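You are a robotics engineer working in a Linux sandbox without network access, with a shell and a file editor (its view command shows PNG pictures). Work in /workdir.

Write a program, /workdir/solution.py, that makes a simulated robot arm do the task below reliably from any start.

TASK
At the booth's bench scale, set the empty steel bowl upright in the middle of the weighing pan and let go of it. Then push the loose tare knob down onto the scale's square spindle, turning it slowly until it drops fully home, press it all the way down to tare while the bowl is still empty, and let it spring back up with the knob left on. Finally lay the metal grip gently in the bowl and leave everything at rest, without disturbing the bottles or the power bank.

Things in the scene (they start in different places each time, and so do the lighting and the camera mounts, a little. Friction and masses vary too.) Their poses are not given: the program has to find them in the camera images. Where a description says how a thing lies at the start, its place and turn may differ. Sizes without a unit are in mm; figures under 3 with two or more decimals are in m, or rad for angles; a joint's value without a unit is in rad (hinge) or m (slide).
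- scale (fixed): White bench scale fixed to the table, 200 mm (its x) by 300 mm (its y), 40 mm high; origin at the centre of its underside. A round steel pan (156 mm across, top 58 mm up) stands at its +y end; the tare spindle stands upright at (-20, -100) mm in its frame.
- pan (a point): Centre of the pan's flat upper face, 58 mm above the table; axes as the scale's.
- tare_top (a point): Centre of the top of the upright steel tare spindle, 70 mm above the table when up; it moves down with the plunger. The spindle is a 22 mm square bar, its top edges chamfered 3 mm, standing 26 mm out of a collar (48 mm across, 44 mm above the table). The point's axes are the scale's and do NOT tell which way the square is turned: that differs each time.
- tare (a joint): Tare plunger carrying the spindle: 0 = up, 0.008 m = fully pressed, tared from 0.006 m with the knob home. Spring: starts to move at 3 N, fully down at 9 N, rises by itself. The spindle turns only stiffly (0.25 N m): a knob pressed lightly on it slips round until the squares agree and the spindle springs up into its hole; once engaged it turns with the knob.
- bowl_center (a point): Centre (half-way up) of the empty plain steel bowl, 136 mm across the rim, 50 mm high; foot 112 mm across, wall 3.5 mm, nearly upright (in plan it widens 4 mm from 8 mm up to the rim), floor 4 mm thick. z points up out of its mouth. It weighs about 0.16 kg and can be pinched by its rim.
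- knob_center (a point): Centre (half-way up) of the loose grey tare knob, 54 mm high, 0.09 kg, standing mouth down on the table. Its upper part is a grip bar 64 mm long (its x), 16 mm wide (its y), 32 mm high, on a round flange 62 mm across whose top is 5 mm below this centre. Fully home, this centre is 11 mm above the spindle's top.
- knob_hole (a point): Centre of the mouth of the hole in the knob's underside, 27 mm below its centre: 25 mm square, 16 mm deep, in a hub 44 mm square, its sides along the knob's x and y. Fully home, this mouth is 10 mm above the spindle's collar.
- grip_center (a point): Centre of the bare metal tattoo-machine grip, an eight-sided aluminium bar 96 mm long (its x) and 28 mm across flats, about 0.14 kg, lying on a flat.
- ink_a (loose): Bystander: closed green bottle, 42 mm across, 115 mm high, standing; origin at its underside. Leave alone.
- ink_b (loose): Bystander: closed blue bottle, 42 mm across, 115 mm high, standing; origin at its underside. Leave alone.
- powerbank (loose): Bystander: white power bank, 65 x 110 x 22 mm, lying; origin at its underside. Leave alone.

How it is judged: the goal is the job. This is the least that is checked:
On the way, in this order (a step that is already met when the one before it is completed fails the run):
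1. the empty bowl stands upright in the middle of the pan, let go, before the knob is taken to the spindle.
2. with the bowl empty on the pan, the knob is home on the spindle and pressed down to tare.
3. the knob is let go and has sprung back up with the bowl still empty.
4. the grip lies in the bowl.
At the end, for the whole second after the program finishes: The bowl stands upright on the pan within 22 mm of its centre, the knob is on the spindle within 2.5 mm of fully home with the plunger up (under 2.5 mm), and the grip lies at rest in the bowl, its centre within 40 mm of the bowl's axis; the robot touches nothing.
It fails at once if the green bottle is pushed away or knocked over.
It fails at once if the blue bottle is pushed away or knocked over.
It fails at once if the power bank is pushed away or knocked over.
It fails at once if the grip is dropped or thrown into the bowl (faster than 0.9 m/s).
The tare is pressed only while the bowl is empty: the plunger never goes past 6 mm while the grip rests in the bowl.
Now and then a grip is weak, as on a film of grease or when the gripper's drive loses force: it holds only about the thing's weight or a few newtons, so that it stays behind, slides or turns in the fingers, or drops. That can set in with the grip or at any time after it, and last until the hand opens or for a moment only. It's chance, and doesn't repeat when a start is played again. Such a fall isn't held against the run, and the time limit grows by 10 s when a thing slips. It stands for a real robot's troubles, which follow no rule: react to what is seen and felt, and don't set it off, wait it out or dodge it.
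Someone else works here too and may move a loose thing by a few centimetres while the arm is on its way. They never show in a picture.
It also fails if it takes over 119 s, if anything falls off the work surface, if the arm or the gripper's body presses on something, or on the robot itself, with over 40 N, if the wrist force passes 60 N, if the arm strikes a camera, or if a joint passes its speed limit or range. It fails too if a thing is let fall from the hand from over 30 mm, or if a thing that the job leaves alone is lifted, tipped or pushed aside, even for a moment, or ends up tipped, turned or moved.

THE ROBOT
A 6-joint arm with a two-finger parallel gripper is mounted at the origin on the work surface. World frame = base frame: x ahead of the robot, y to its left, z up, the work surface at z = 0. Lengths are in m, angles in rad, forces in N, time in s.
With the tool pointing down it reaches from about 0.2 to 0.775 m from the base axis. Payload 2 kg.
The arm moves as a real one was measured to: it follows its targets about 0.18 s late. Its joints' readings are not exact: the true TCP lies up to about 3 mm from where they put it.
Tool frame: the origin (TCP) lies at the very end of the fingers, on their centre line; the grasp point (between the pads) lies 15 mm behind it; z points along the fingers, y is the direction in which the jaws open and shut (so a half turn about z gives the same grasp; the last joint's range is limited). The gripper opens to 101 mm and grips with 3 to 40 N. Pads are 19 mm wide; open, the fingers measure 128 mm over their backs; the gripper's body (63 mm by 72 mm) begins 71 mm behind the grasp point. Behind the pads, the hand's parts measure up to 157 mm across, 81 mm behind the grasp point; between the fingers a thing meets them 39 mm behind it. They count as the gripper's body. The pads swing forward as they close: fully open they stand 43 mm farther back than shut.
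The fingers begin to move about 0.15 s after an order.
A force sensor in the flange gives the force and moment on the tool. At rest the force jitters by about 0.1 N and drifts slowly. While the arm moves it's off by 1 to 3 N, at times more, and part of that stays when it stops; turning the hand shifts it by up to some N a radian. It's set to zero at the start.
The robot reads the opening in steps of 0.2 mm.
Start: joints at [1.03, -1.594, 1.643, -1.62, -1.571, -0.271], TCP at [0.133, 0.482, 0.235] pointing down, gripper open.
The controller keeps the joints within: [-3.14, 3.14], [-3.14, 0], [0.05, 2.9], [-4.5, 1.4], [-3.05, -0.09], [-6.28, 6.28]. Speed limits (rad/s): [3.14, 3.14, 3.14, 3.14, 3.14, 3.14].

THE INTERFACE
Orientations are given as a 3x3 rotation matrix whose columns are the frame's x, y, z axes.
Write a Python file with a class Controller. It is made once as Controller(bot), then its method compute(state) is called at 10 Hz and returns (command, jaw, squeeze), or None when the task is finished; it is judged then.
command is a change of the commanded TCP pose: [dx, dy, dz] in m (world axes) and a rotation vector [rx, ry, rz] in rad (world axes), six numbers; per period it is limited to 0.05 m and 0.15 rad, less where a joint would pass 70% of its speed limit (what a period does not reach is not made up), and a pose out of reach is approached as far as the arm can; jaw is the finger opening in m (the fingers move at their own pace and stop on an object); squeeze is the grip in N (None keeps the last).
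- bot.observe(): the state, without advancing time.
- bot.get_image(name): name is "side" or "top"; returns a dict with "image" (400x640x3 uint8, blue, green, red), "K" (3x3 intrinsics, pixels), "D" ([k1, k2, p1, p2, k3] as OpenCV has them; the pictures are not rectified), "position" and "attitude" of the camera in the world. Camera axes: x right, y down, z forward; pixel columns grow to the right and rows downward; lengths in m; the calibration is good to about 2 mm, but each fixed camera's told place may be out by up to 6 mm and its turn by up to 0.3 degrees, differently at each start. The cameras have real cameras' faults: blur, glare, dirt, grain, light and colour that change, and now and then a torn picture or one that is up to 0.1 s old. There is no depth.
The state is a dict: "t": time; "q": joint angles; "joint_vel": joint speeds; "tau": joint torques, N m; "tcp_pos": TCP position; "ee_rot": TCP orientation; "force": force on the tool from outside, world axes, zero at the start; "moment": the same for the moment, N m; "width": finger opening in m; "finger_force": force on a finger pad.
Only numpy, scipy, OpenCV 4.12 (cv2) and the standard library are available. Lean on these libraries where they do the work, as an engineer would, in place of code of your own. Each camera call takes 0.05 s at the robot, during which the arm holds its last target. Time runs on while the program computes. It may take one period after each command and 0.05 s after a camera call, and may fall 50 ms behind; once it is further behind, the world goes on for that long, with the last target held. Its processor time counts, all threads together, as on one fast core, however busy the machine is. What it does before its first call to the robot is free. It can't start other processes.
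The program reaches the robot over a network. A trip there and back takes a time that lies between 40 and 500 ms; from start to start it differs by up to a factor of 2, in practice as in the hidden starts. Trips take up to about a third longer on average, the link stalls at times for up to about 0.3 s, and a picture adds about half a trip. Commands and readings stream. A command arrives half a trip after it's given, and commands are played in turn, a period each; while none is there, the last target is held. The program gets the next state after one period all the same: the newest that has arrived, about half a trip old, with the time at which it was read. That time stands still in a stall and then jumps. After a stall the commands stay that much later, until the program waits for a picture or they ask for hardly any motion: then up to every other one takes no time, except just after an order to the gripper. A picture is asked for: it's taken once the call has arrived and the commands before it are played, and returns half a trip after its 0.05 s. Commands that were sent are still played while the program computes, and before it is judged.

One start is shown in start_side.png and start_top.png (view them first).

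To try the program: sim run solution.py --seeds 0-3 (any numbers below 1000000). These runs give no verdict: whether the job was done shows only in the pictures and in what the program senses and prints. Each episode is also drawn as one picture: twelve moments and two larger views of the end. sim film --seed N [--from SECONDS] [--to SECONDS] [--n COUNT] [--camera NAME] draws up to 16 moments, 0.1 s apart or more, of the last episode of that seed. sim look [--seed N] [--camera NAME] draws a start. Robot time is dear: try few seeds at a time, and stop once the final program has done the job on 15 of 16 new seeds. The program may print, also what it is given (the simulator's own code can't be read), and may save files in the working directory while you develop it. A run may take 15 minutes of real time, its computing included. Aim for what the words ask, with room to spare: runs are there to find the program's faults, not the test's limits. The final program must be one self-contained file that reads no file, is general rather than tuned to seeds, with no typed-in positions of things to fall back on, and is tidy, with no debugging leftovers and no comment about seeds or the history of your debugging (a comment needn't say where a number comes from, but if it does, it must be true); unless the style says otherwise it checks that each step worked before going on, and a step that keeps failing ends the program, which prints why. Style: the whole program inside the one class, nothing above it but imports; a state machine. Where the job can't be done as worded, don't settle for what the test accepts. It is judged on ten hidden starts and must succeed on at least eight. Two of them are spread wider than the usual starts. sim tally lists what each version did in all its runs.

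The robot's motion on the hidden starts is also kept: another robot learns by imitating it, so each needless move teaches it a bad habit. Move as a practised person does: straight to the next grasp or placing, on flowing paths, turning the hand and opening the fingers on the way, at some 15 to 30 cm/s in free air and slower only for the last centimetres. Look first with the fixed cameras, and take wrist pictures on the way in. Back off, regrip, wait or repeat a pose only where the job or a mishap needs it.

View /workdir/start_side.png

View /workdir/start_top.png

```bash
cd /workdir; ls -la; sim --help; sim run --help; sim look --help; sim film --help; nproc; python3 -c "import cv2,scipy,numpy;print(cv2.__version__,scipy.__version__,numpy.__version__)"
```

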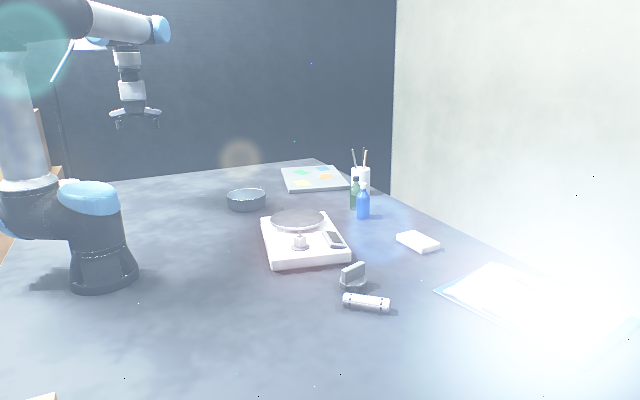

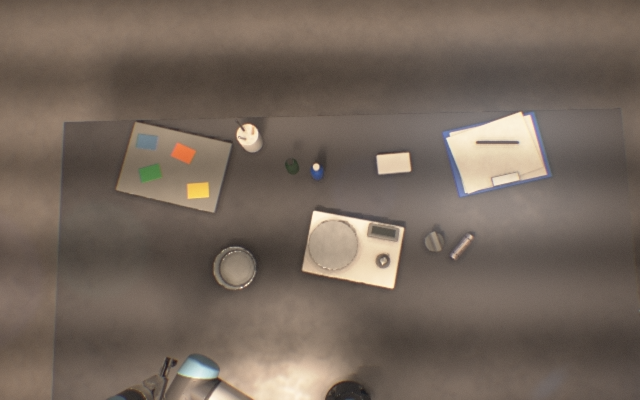

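```text
total 484
drwxr-xr-x  3 agent agent   4096 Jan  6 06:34 .
drwxr-xr-x 23 root  root    4096 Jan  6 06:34 ..
drwxr-xr-x  2 agent agent   4096 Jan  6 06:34 pics
-rw-r--r--  1 agent agent 188313 Jan  1  1970 start_side.png
-rw-r--r--  1 agent agent 292853 Jan  1  1970 start_top.png
usage: sim [-h] {run,look,film,tally} ...

positional arguments:
  {run,look,film,tally}

options:
  -h, --help            show this help message and exit
usage: sim run [-h] [--seeds SEEDS] [--film] program

positional arguments:
  program

options:
  -h, --help     show this help message and exit
  --seeds SEEDS
  --film
usage: sim look [-h] [--seed SEED] [--camera CAMERA]

options:
  -h, --help       show this help message and exit
  --seed SEED
  --camera CAMERA
usage: sim film [-h] [--seed SEED] [--from START] [--to STOP] [--n N]
                [--camera CAMERA]

options:
  -h, --help       show this help message and exit
  --seed SEED
  --from START
  --to STOP
  --n N
  --camera CAMERA
4
4.12.0 1.16.1 2.3.5
```

```bash
cd /workdir; ls pics; sim look --seed 1; sim look --seed 2 --camera top; ls -la pics; sim tally
mkdir -p data; cat > probe.py <<'E'
import numpy as np, cv2, pickle, time, os, glob
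class Controller:
    def __init__(s,bot):
        s.bot=bot
        st=bot.observe()
        ims={'top':[], 'side':[]}
        for i in range(3):
            for n in ('top','side'):
                ims[n].append(bot.get_image(n))
        print(st); print(bot.observe()['t'])
        for n in ims:
            print(n,{k:v for k,v in ims[n][0].items() if k!='image'})
        k=len(glob.glob('data/s*.pkl'))
        pickle.dump((st,ims),open('data/s%03d.pkl'%k,'wb'))
    def compute(s,st): return None
E
time sim run probe.py --seeds 0-1; ls data pics
```

```text
picture: /workdir/pics/look_1.png
picture: /workdir/pics/look_2.png
total 664
drwxr-xr-x 2 agent agent   4096 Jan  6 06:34 .
drwxr-xr-x 3 agent agent   4096 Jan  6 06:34 ..
-rw-r--r-- 1 agent agent 264720 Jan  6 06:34 look_1.png
-rw-r--r-- 1 agent agent 403623 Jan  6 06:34 look_2.png
no runs yet
seed 0: ran (3.43 s)
  peaks (forces smoothed over 0.04 s; joint_speed as a share of its limit): {'wrist_N': 0.03, 'joint_speed': 0.0}
  printed:
    {'t': 0.0, 'q': array([ 1.029696, -1.5939  ,  1.6434  , -1.6203  , -1.5708  , -0.271308]), 'joint_vel': array([ 0.00083305, -0.00074504, -0.00261798,  0.00023784, -0.0026277 ,
           -0.00023796]), 'tau': array([ 2.82021166e-02, -2.14426267e+01, -2.24995124e+01, -2.42729087e+00,
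           -1.27304743e-02,  1.41398070e-02]), 'tcp_pos': array([0.13325922, 0.481908  , 0.23499387]), 'ee_rot': array([[ 2.66531282e-01,  9.63826269e-01,  5.04045243e-06],
           [ 9.63826269e-01, -2.66531282e-01,  1.25646757e-06],
           [ 2.55445470e-06,  4.52323254e-06, -1.00000000e+00]]), 'force': array([0., 0., 0.]), 'moment': array([-8.08215246e-05, -1.13718467e-03,  6.87894835e-04]), 'finger_force': 0.0, 'width': 0.100746}
    2.0
    top {'K': array([[502.88888889,   0.        , 334.5       ],
           [  0.        , 502.88888889, 212.05555556],
           [  0.        ,   0.        ,   1.        ]]), 'D': array([-0.0103,  0.    ,  0.    ,  0.    ,  0.    ]), 'position': array([0.39505458, 0.01101712, 1.64798422]), 'attitude': array([[-7.32989550e-03, -9.91404711e-01,  1.30625307e-01],
           [-9.99972803e-01,  7.16041716e-03, -1.76707596e-03],
           [ 8.16555742e-04, -1.30634707e-01, -9.91430233e-01]])}
    side {'K': array([[434.235,   0.   , 321.485],
           [  0.   , 434.235, 201.515],
           [  0.   ,   0.   ,   1.   ]]), 'D': array([0., 0., 0., 0., 0.]), 'position': array([ 0.10278208, -1.0506664 ,  0.47444089]), 'attitude': array([[ 0.90441645, -0.13159627,  0.40584887],
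           [-0.4265571 , -0.29882997,  0.85366837],
           [ 0.00894023, -0.94518944, -0.32640007]])}
seed 1: ran (4.19 s)
  peaks (forces smoothed over 0.04 s; joint_speed as a share of its limit): {'wrist_N': 0.03, 'joint_speed': 0.0}
  printed:
    {'t': 0.0, 'q': array([ 1.029696, -1.5939  ,  1.6434  , -1.6203  , -1.5708  , -0.271296]), 'joint_vel': array([-0.00070685,  0.00034049, -0.00228955,  0.00107195,  0.00165738,
            0.00170505]), 'tau': array([  0.03586868, -21.48898643, -22.48201467,  -2.42204058,
             0.02633665,   0.0329208 ]), 'tcp_pos': array([0.13325922, 0.481908  , 0.23499387]), 'ee_rot': array([[ 2.66542847e-01,  9.63823070e-01,  5.04045243e-06],
           [ 9.63823070e-01, -2.66542847e-01,  1.25646757e-06],
           [ 2.55450898e-06,  4.52320189e-06, -1.00000000e+00]]), 'force': array([0., 0., 0.]), 'moment': array([0.01318062, 0.00878657, 0.0049666 ]), 'finger_force': 0.0, 'width': 0.100746}
    2.75
    top {'K': array([[502.88888889,   0.        , 334.5       ],
           [  0.        , 502.88888889, 212.05555556],
           [  0.        ,   0.        ,   1.        ]]), 'D': array([-0.0103,  0.    ,  0.    ,  0.    ,  0.    ]), 'position': array([0.37754856, 0.02158967, 1.66904362]), 'attitude': array([[-0.02001255, -0.99039034,  0.13684469],
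           [-0.99978839,  0.02047576,  0.00197803],
           [-0.00476102, -0.13677615, -0.99059054]])}
    side {'K': array([[434.235,   0.   , 321.485],
           [  0.   , 434.235, 201.515],
           [  0.   ,   0.   ,   1.   ]]), 'D': array([0., 0., 0., 0., 0.]), 'position': array([ 0.10234877, -1.0363375 ,  0.48885924]), 'attitude': array([[ 0.89927473, -0.16987132,  0.40304924],
           [-0.43663323, -0.29468365,  0.85000763],
           [-0.0256199 , -0.94037507, -0.33917303]])}
2 run
data:
s000.pkl
s001.pkl

pics:
look_1.png
look_2.png

real	0m6.406s
user	0m0.030s
sys	0m0.000s
```

View /workdir/pics/look_1.png

View /workdir/pics/look_2.png

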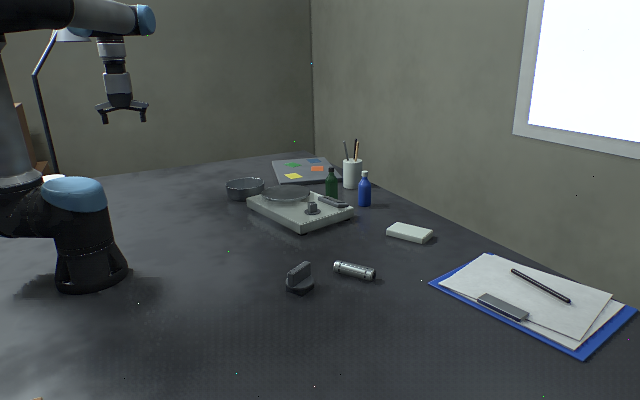

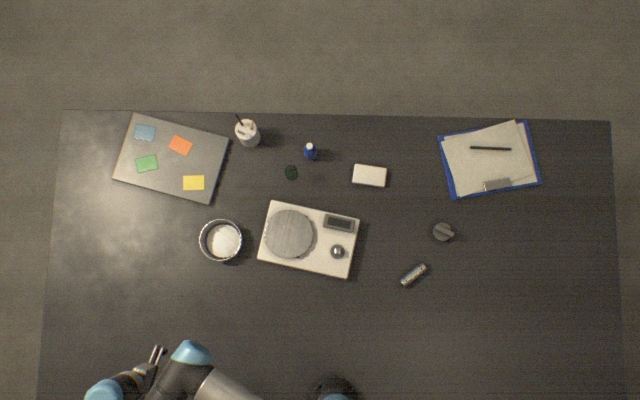

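```bash
cd /workdir; sed -i 's/^        print(st).*$/        pass/; s/^            print(n,.*$/            pass/' probe.py; sim run probe.py --seeds 2-23 | grep ran; ls data
cat > mont.py <<'E'
import pickle,cv2,numpy as np,glob,sys
fs=sorted(glob.glob('data/s*.pkl'))
for part in range(2):
  for cam,(x0,x1,y0,y1) in (('top',(150,530,120,340)),('side',(170,490,140,360))):
    T=[]
    for f in fs[part*12:part*12+12]:
        st,ims=pickle.load(open(f,'rb'))
        im=ims[cam][0]['image'][y0:y1,x0:x1]
        im=cv2.resize(im,None,fx=1.6,fy=1.6,interpolation=cv2.INTER_CUBIC)
        cv2.putText(im,f[-7:-4],(5,20),0,.6,(0,0,255),2)
        T.append(im)
    cv2.imwrite(f'pics/m_{cam}{part}.png',np.vstack([np.hstack(T[i:i+3]) for i in range(0,12,3)]))
E
python3 mont.py
```

View /workdir/pics/m_top0.png

View /workdir/pics/m_top1.png

View /workdir/pics/m_side0.png

View /workdir/pics/m_side1.png

```text
seed 2: ran (3.1 s)
seed 3: ran (3.81 s)
seed 4: ran (3.61 s)
seed 5: ran (3.31 s)
seed 6: ran (4.03 s)
seed 7: ran (3.19 s)
seed 8: ran (3.15 s)
seed 9: ran (3.75 s)
seed 10: ran (4.48 s)
seed 11: ran (3.18 s)
seed 12: ran (4.16 s)
seed 13: ran (3.99 s)
seed 14: ran (4.04 s)
seed 15: ran (3.06 s)
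seed 16: ran (3.14 s)
seed 17: ran (3.21 s)
seed 18: ran (4.3 s)
seed 19: ran (4.42 s)
seed 20: ran (3.31 s)
seed 21: ran (3.45 s)
seed 22: ran (3.0 s)
seed 23: ran (3.46 s)
s000.pkl
s001.pkl
s002.pkl
s003.pkl
s004.pkl
s005.pkl
s006.pkl
s007.pkl
s008.pkl
s009.pkl
s010.pkl
s011.pkl
s012.pkl
s013.pkl
s014.pkl
s015.pkl
s016.pkl
s017.pkl
s018.pkl
s019.pkl
s020.pkl
s021.pkl
s022.pkl
s023.pkl
```

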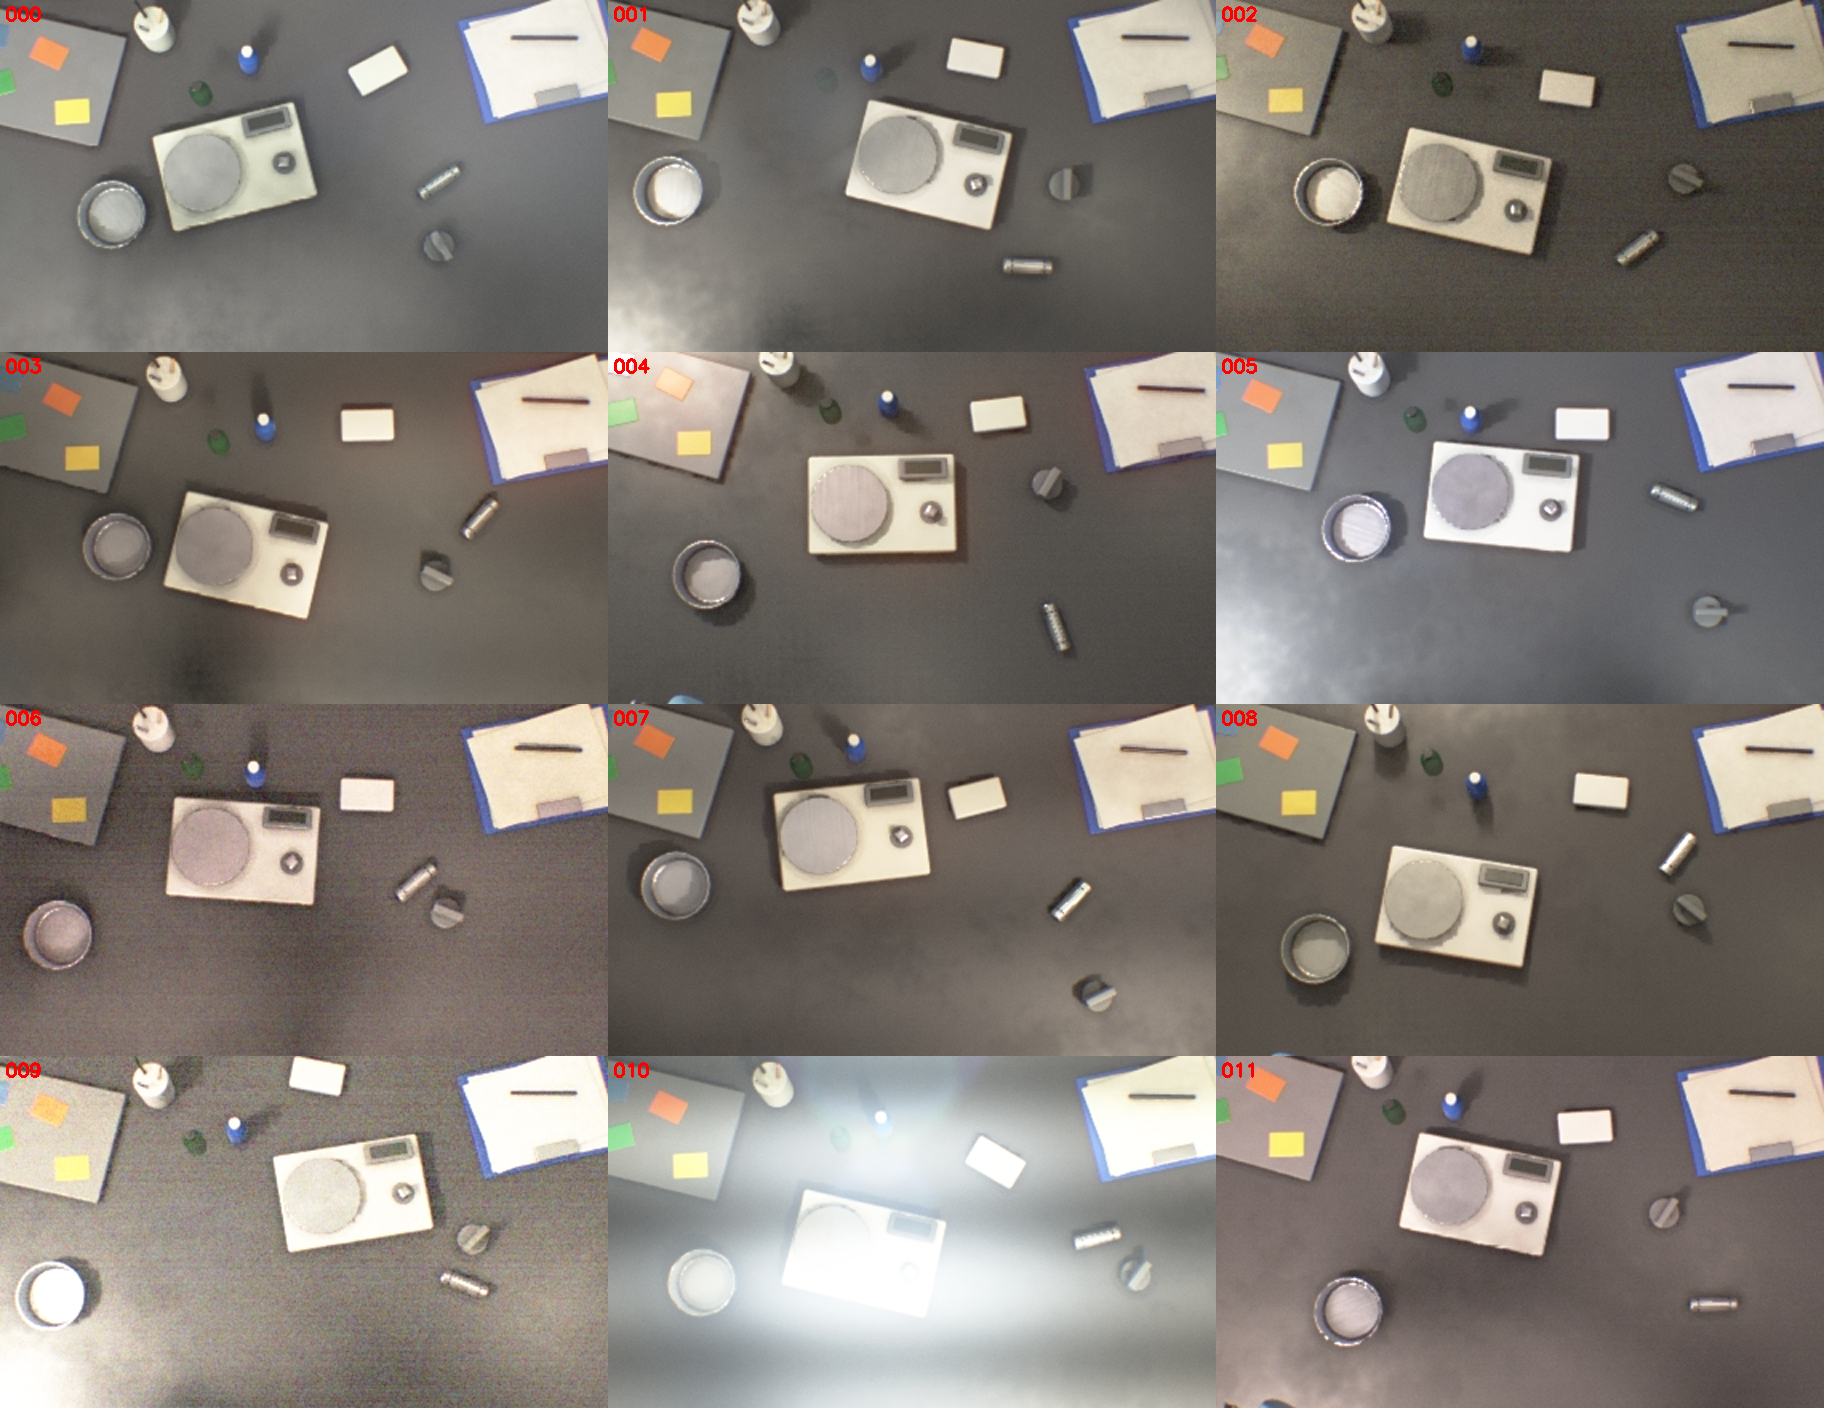

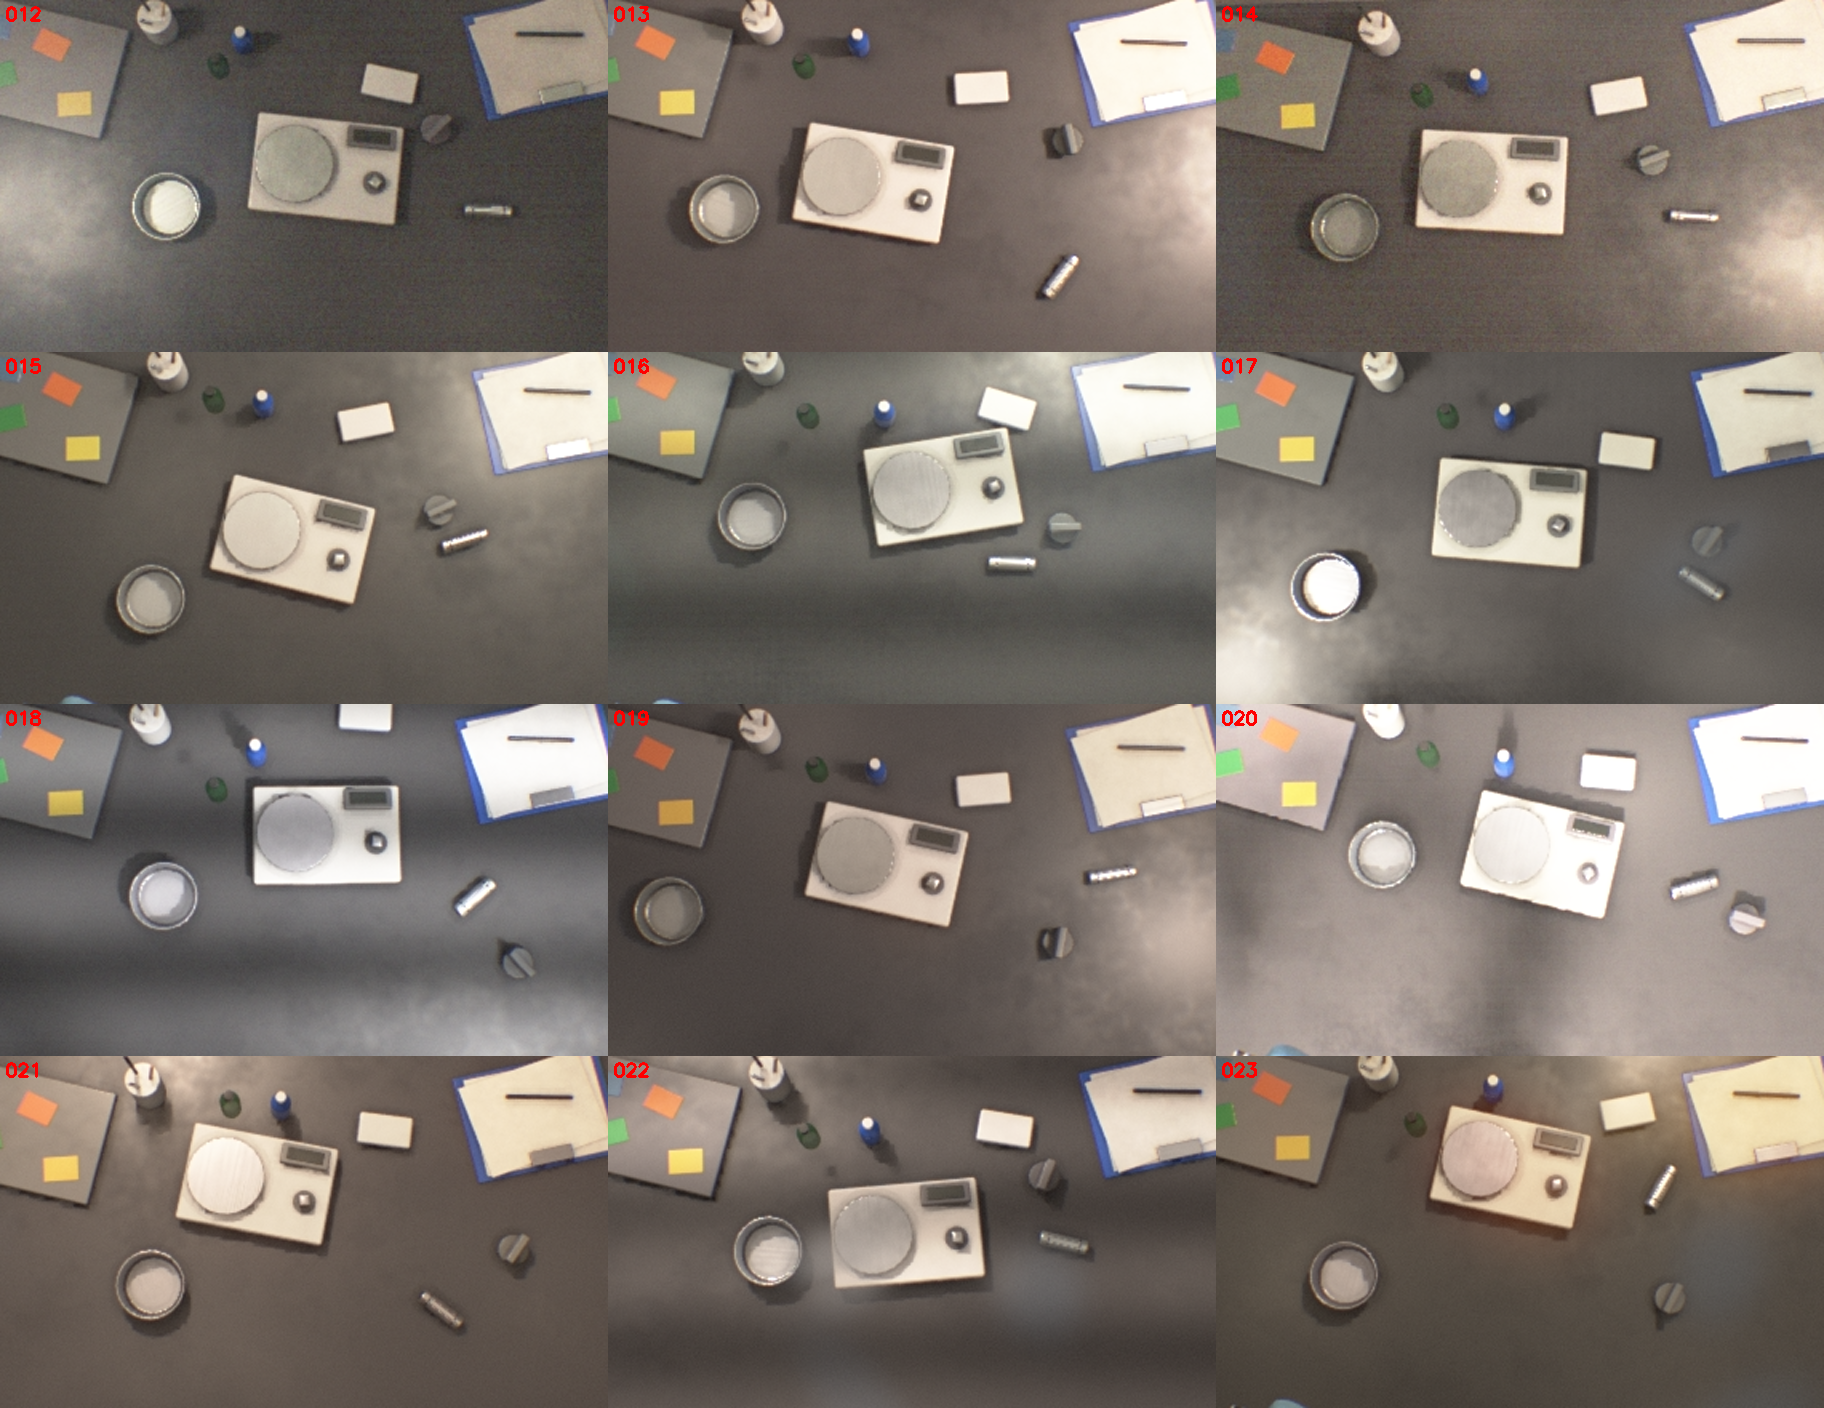

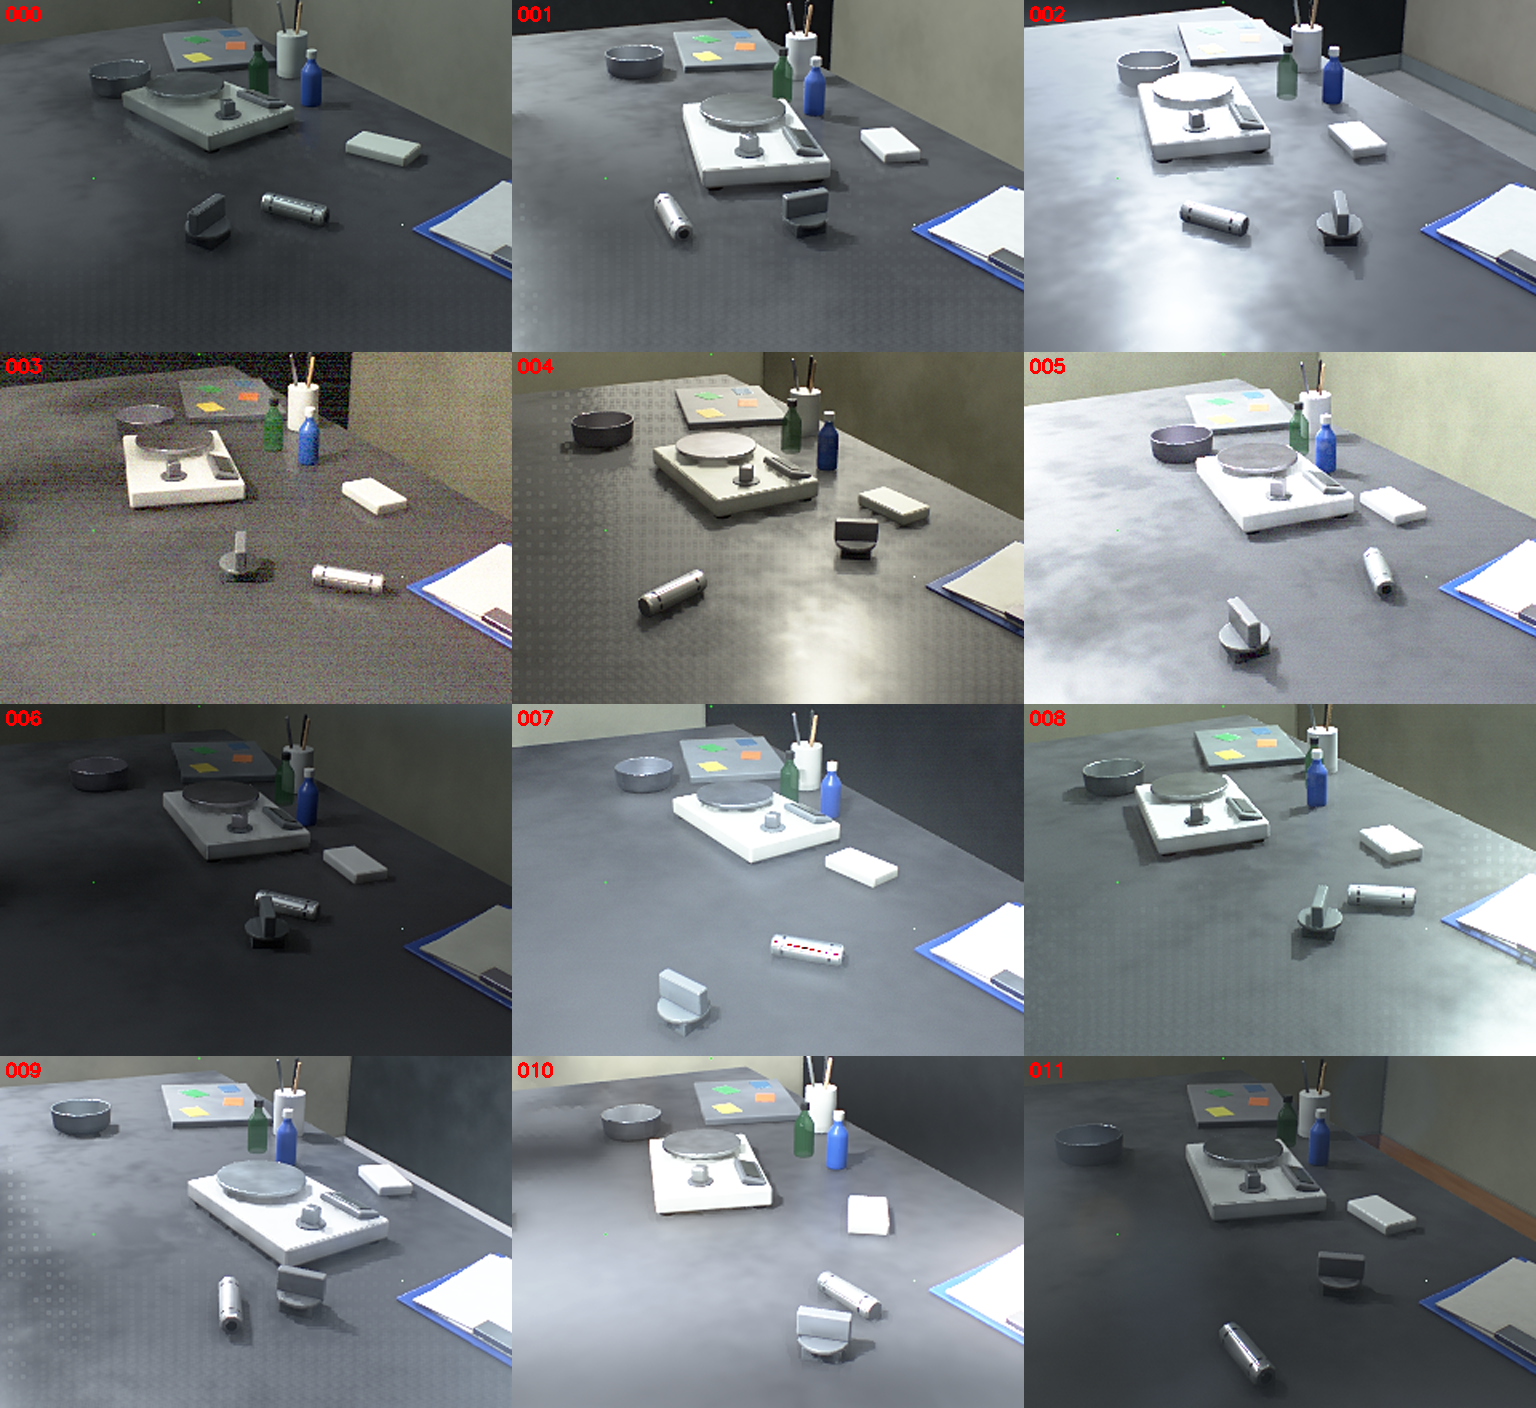

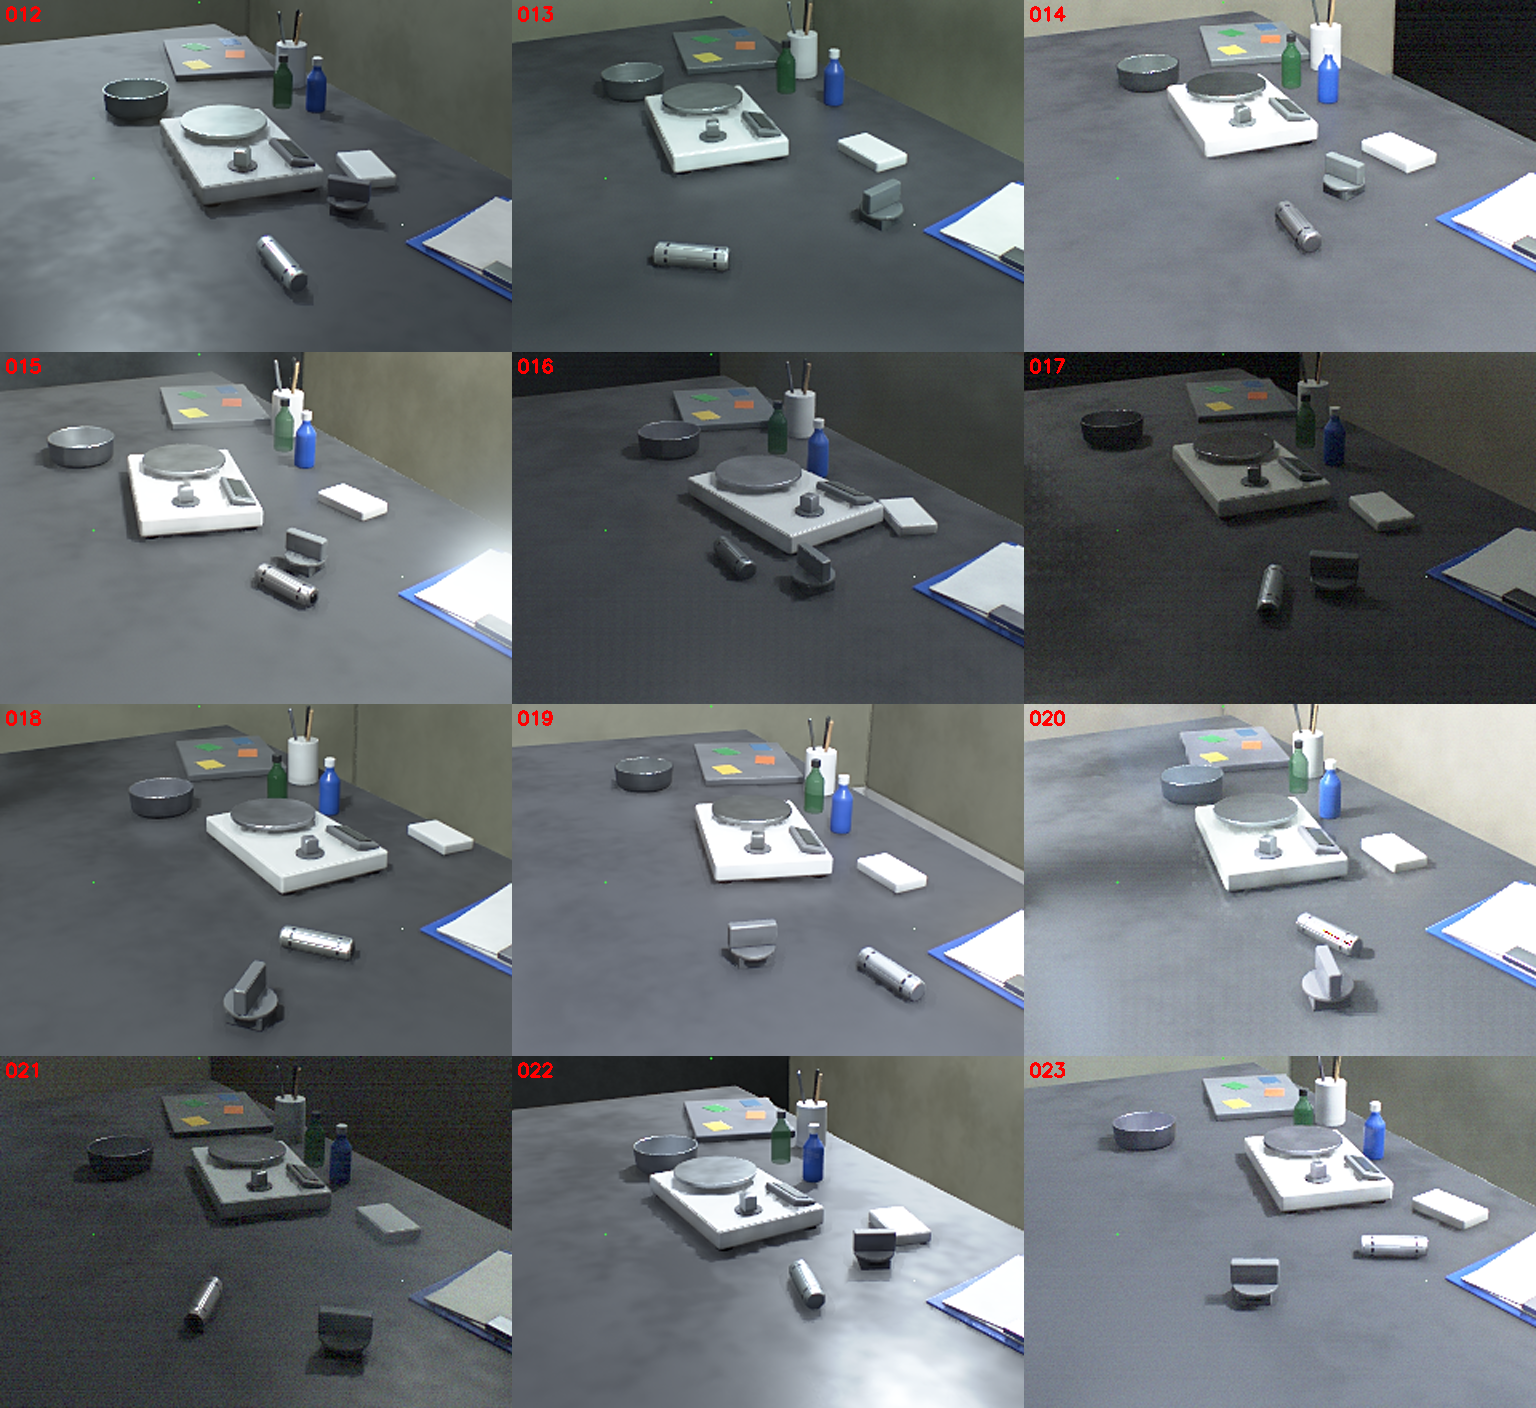

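```bash
cd /workdir; cat > z.py <<'E'
import pickle,cv2,numpy as np
def avg(i,c):
    st,ims=pickle.load(open('data/s%03d.pkl'%i,'rb'))
    return np.mean([x['image'] for x in ims[c]],0).astype(np.uint8)
def z(im,x,y,w,h,f): return cv2.resize(im[y:y+h,x:x+w],None,fx=f,fy=f,interpolation=cv2.INTER_CUBIC)
a=z(avg(18,'side'),240,170,200,180,5); b=z(avg(13,'top'),190,170,270,150,5)
cv2.imwrite('pics/z1.png',np.hstack([a,z(avg(19,'side'),220,160,220,180,5)]))
cv2.imwrite('pics/z2.png',np.vstack([b,z(avg(8,'top'),190,170,270,150,5)]))
st,ims=pickle.load(open('data/s010.pkl','rb'))
cv2.imwrite('pics/z3.png',np.vstack([np.hstack([x['image'] for x in ims[c]]) for c in ims]))
E
python3 z.py
```

View /workdir/pics/z1.png

View /workdir/pics/z2.png

View /workdir/pics/z3.png

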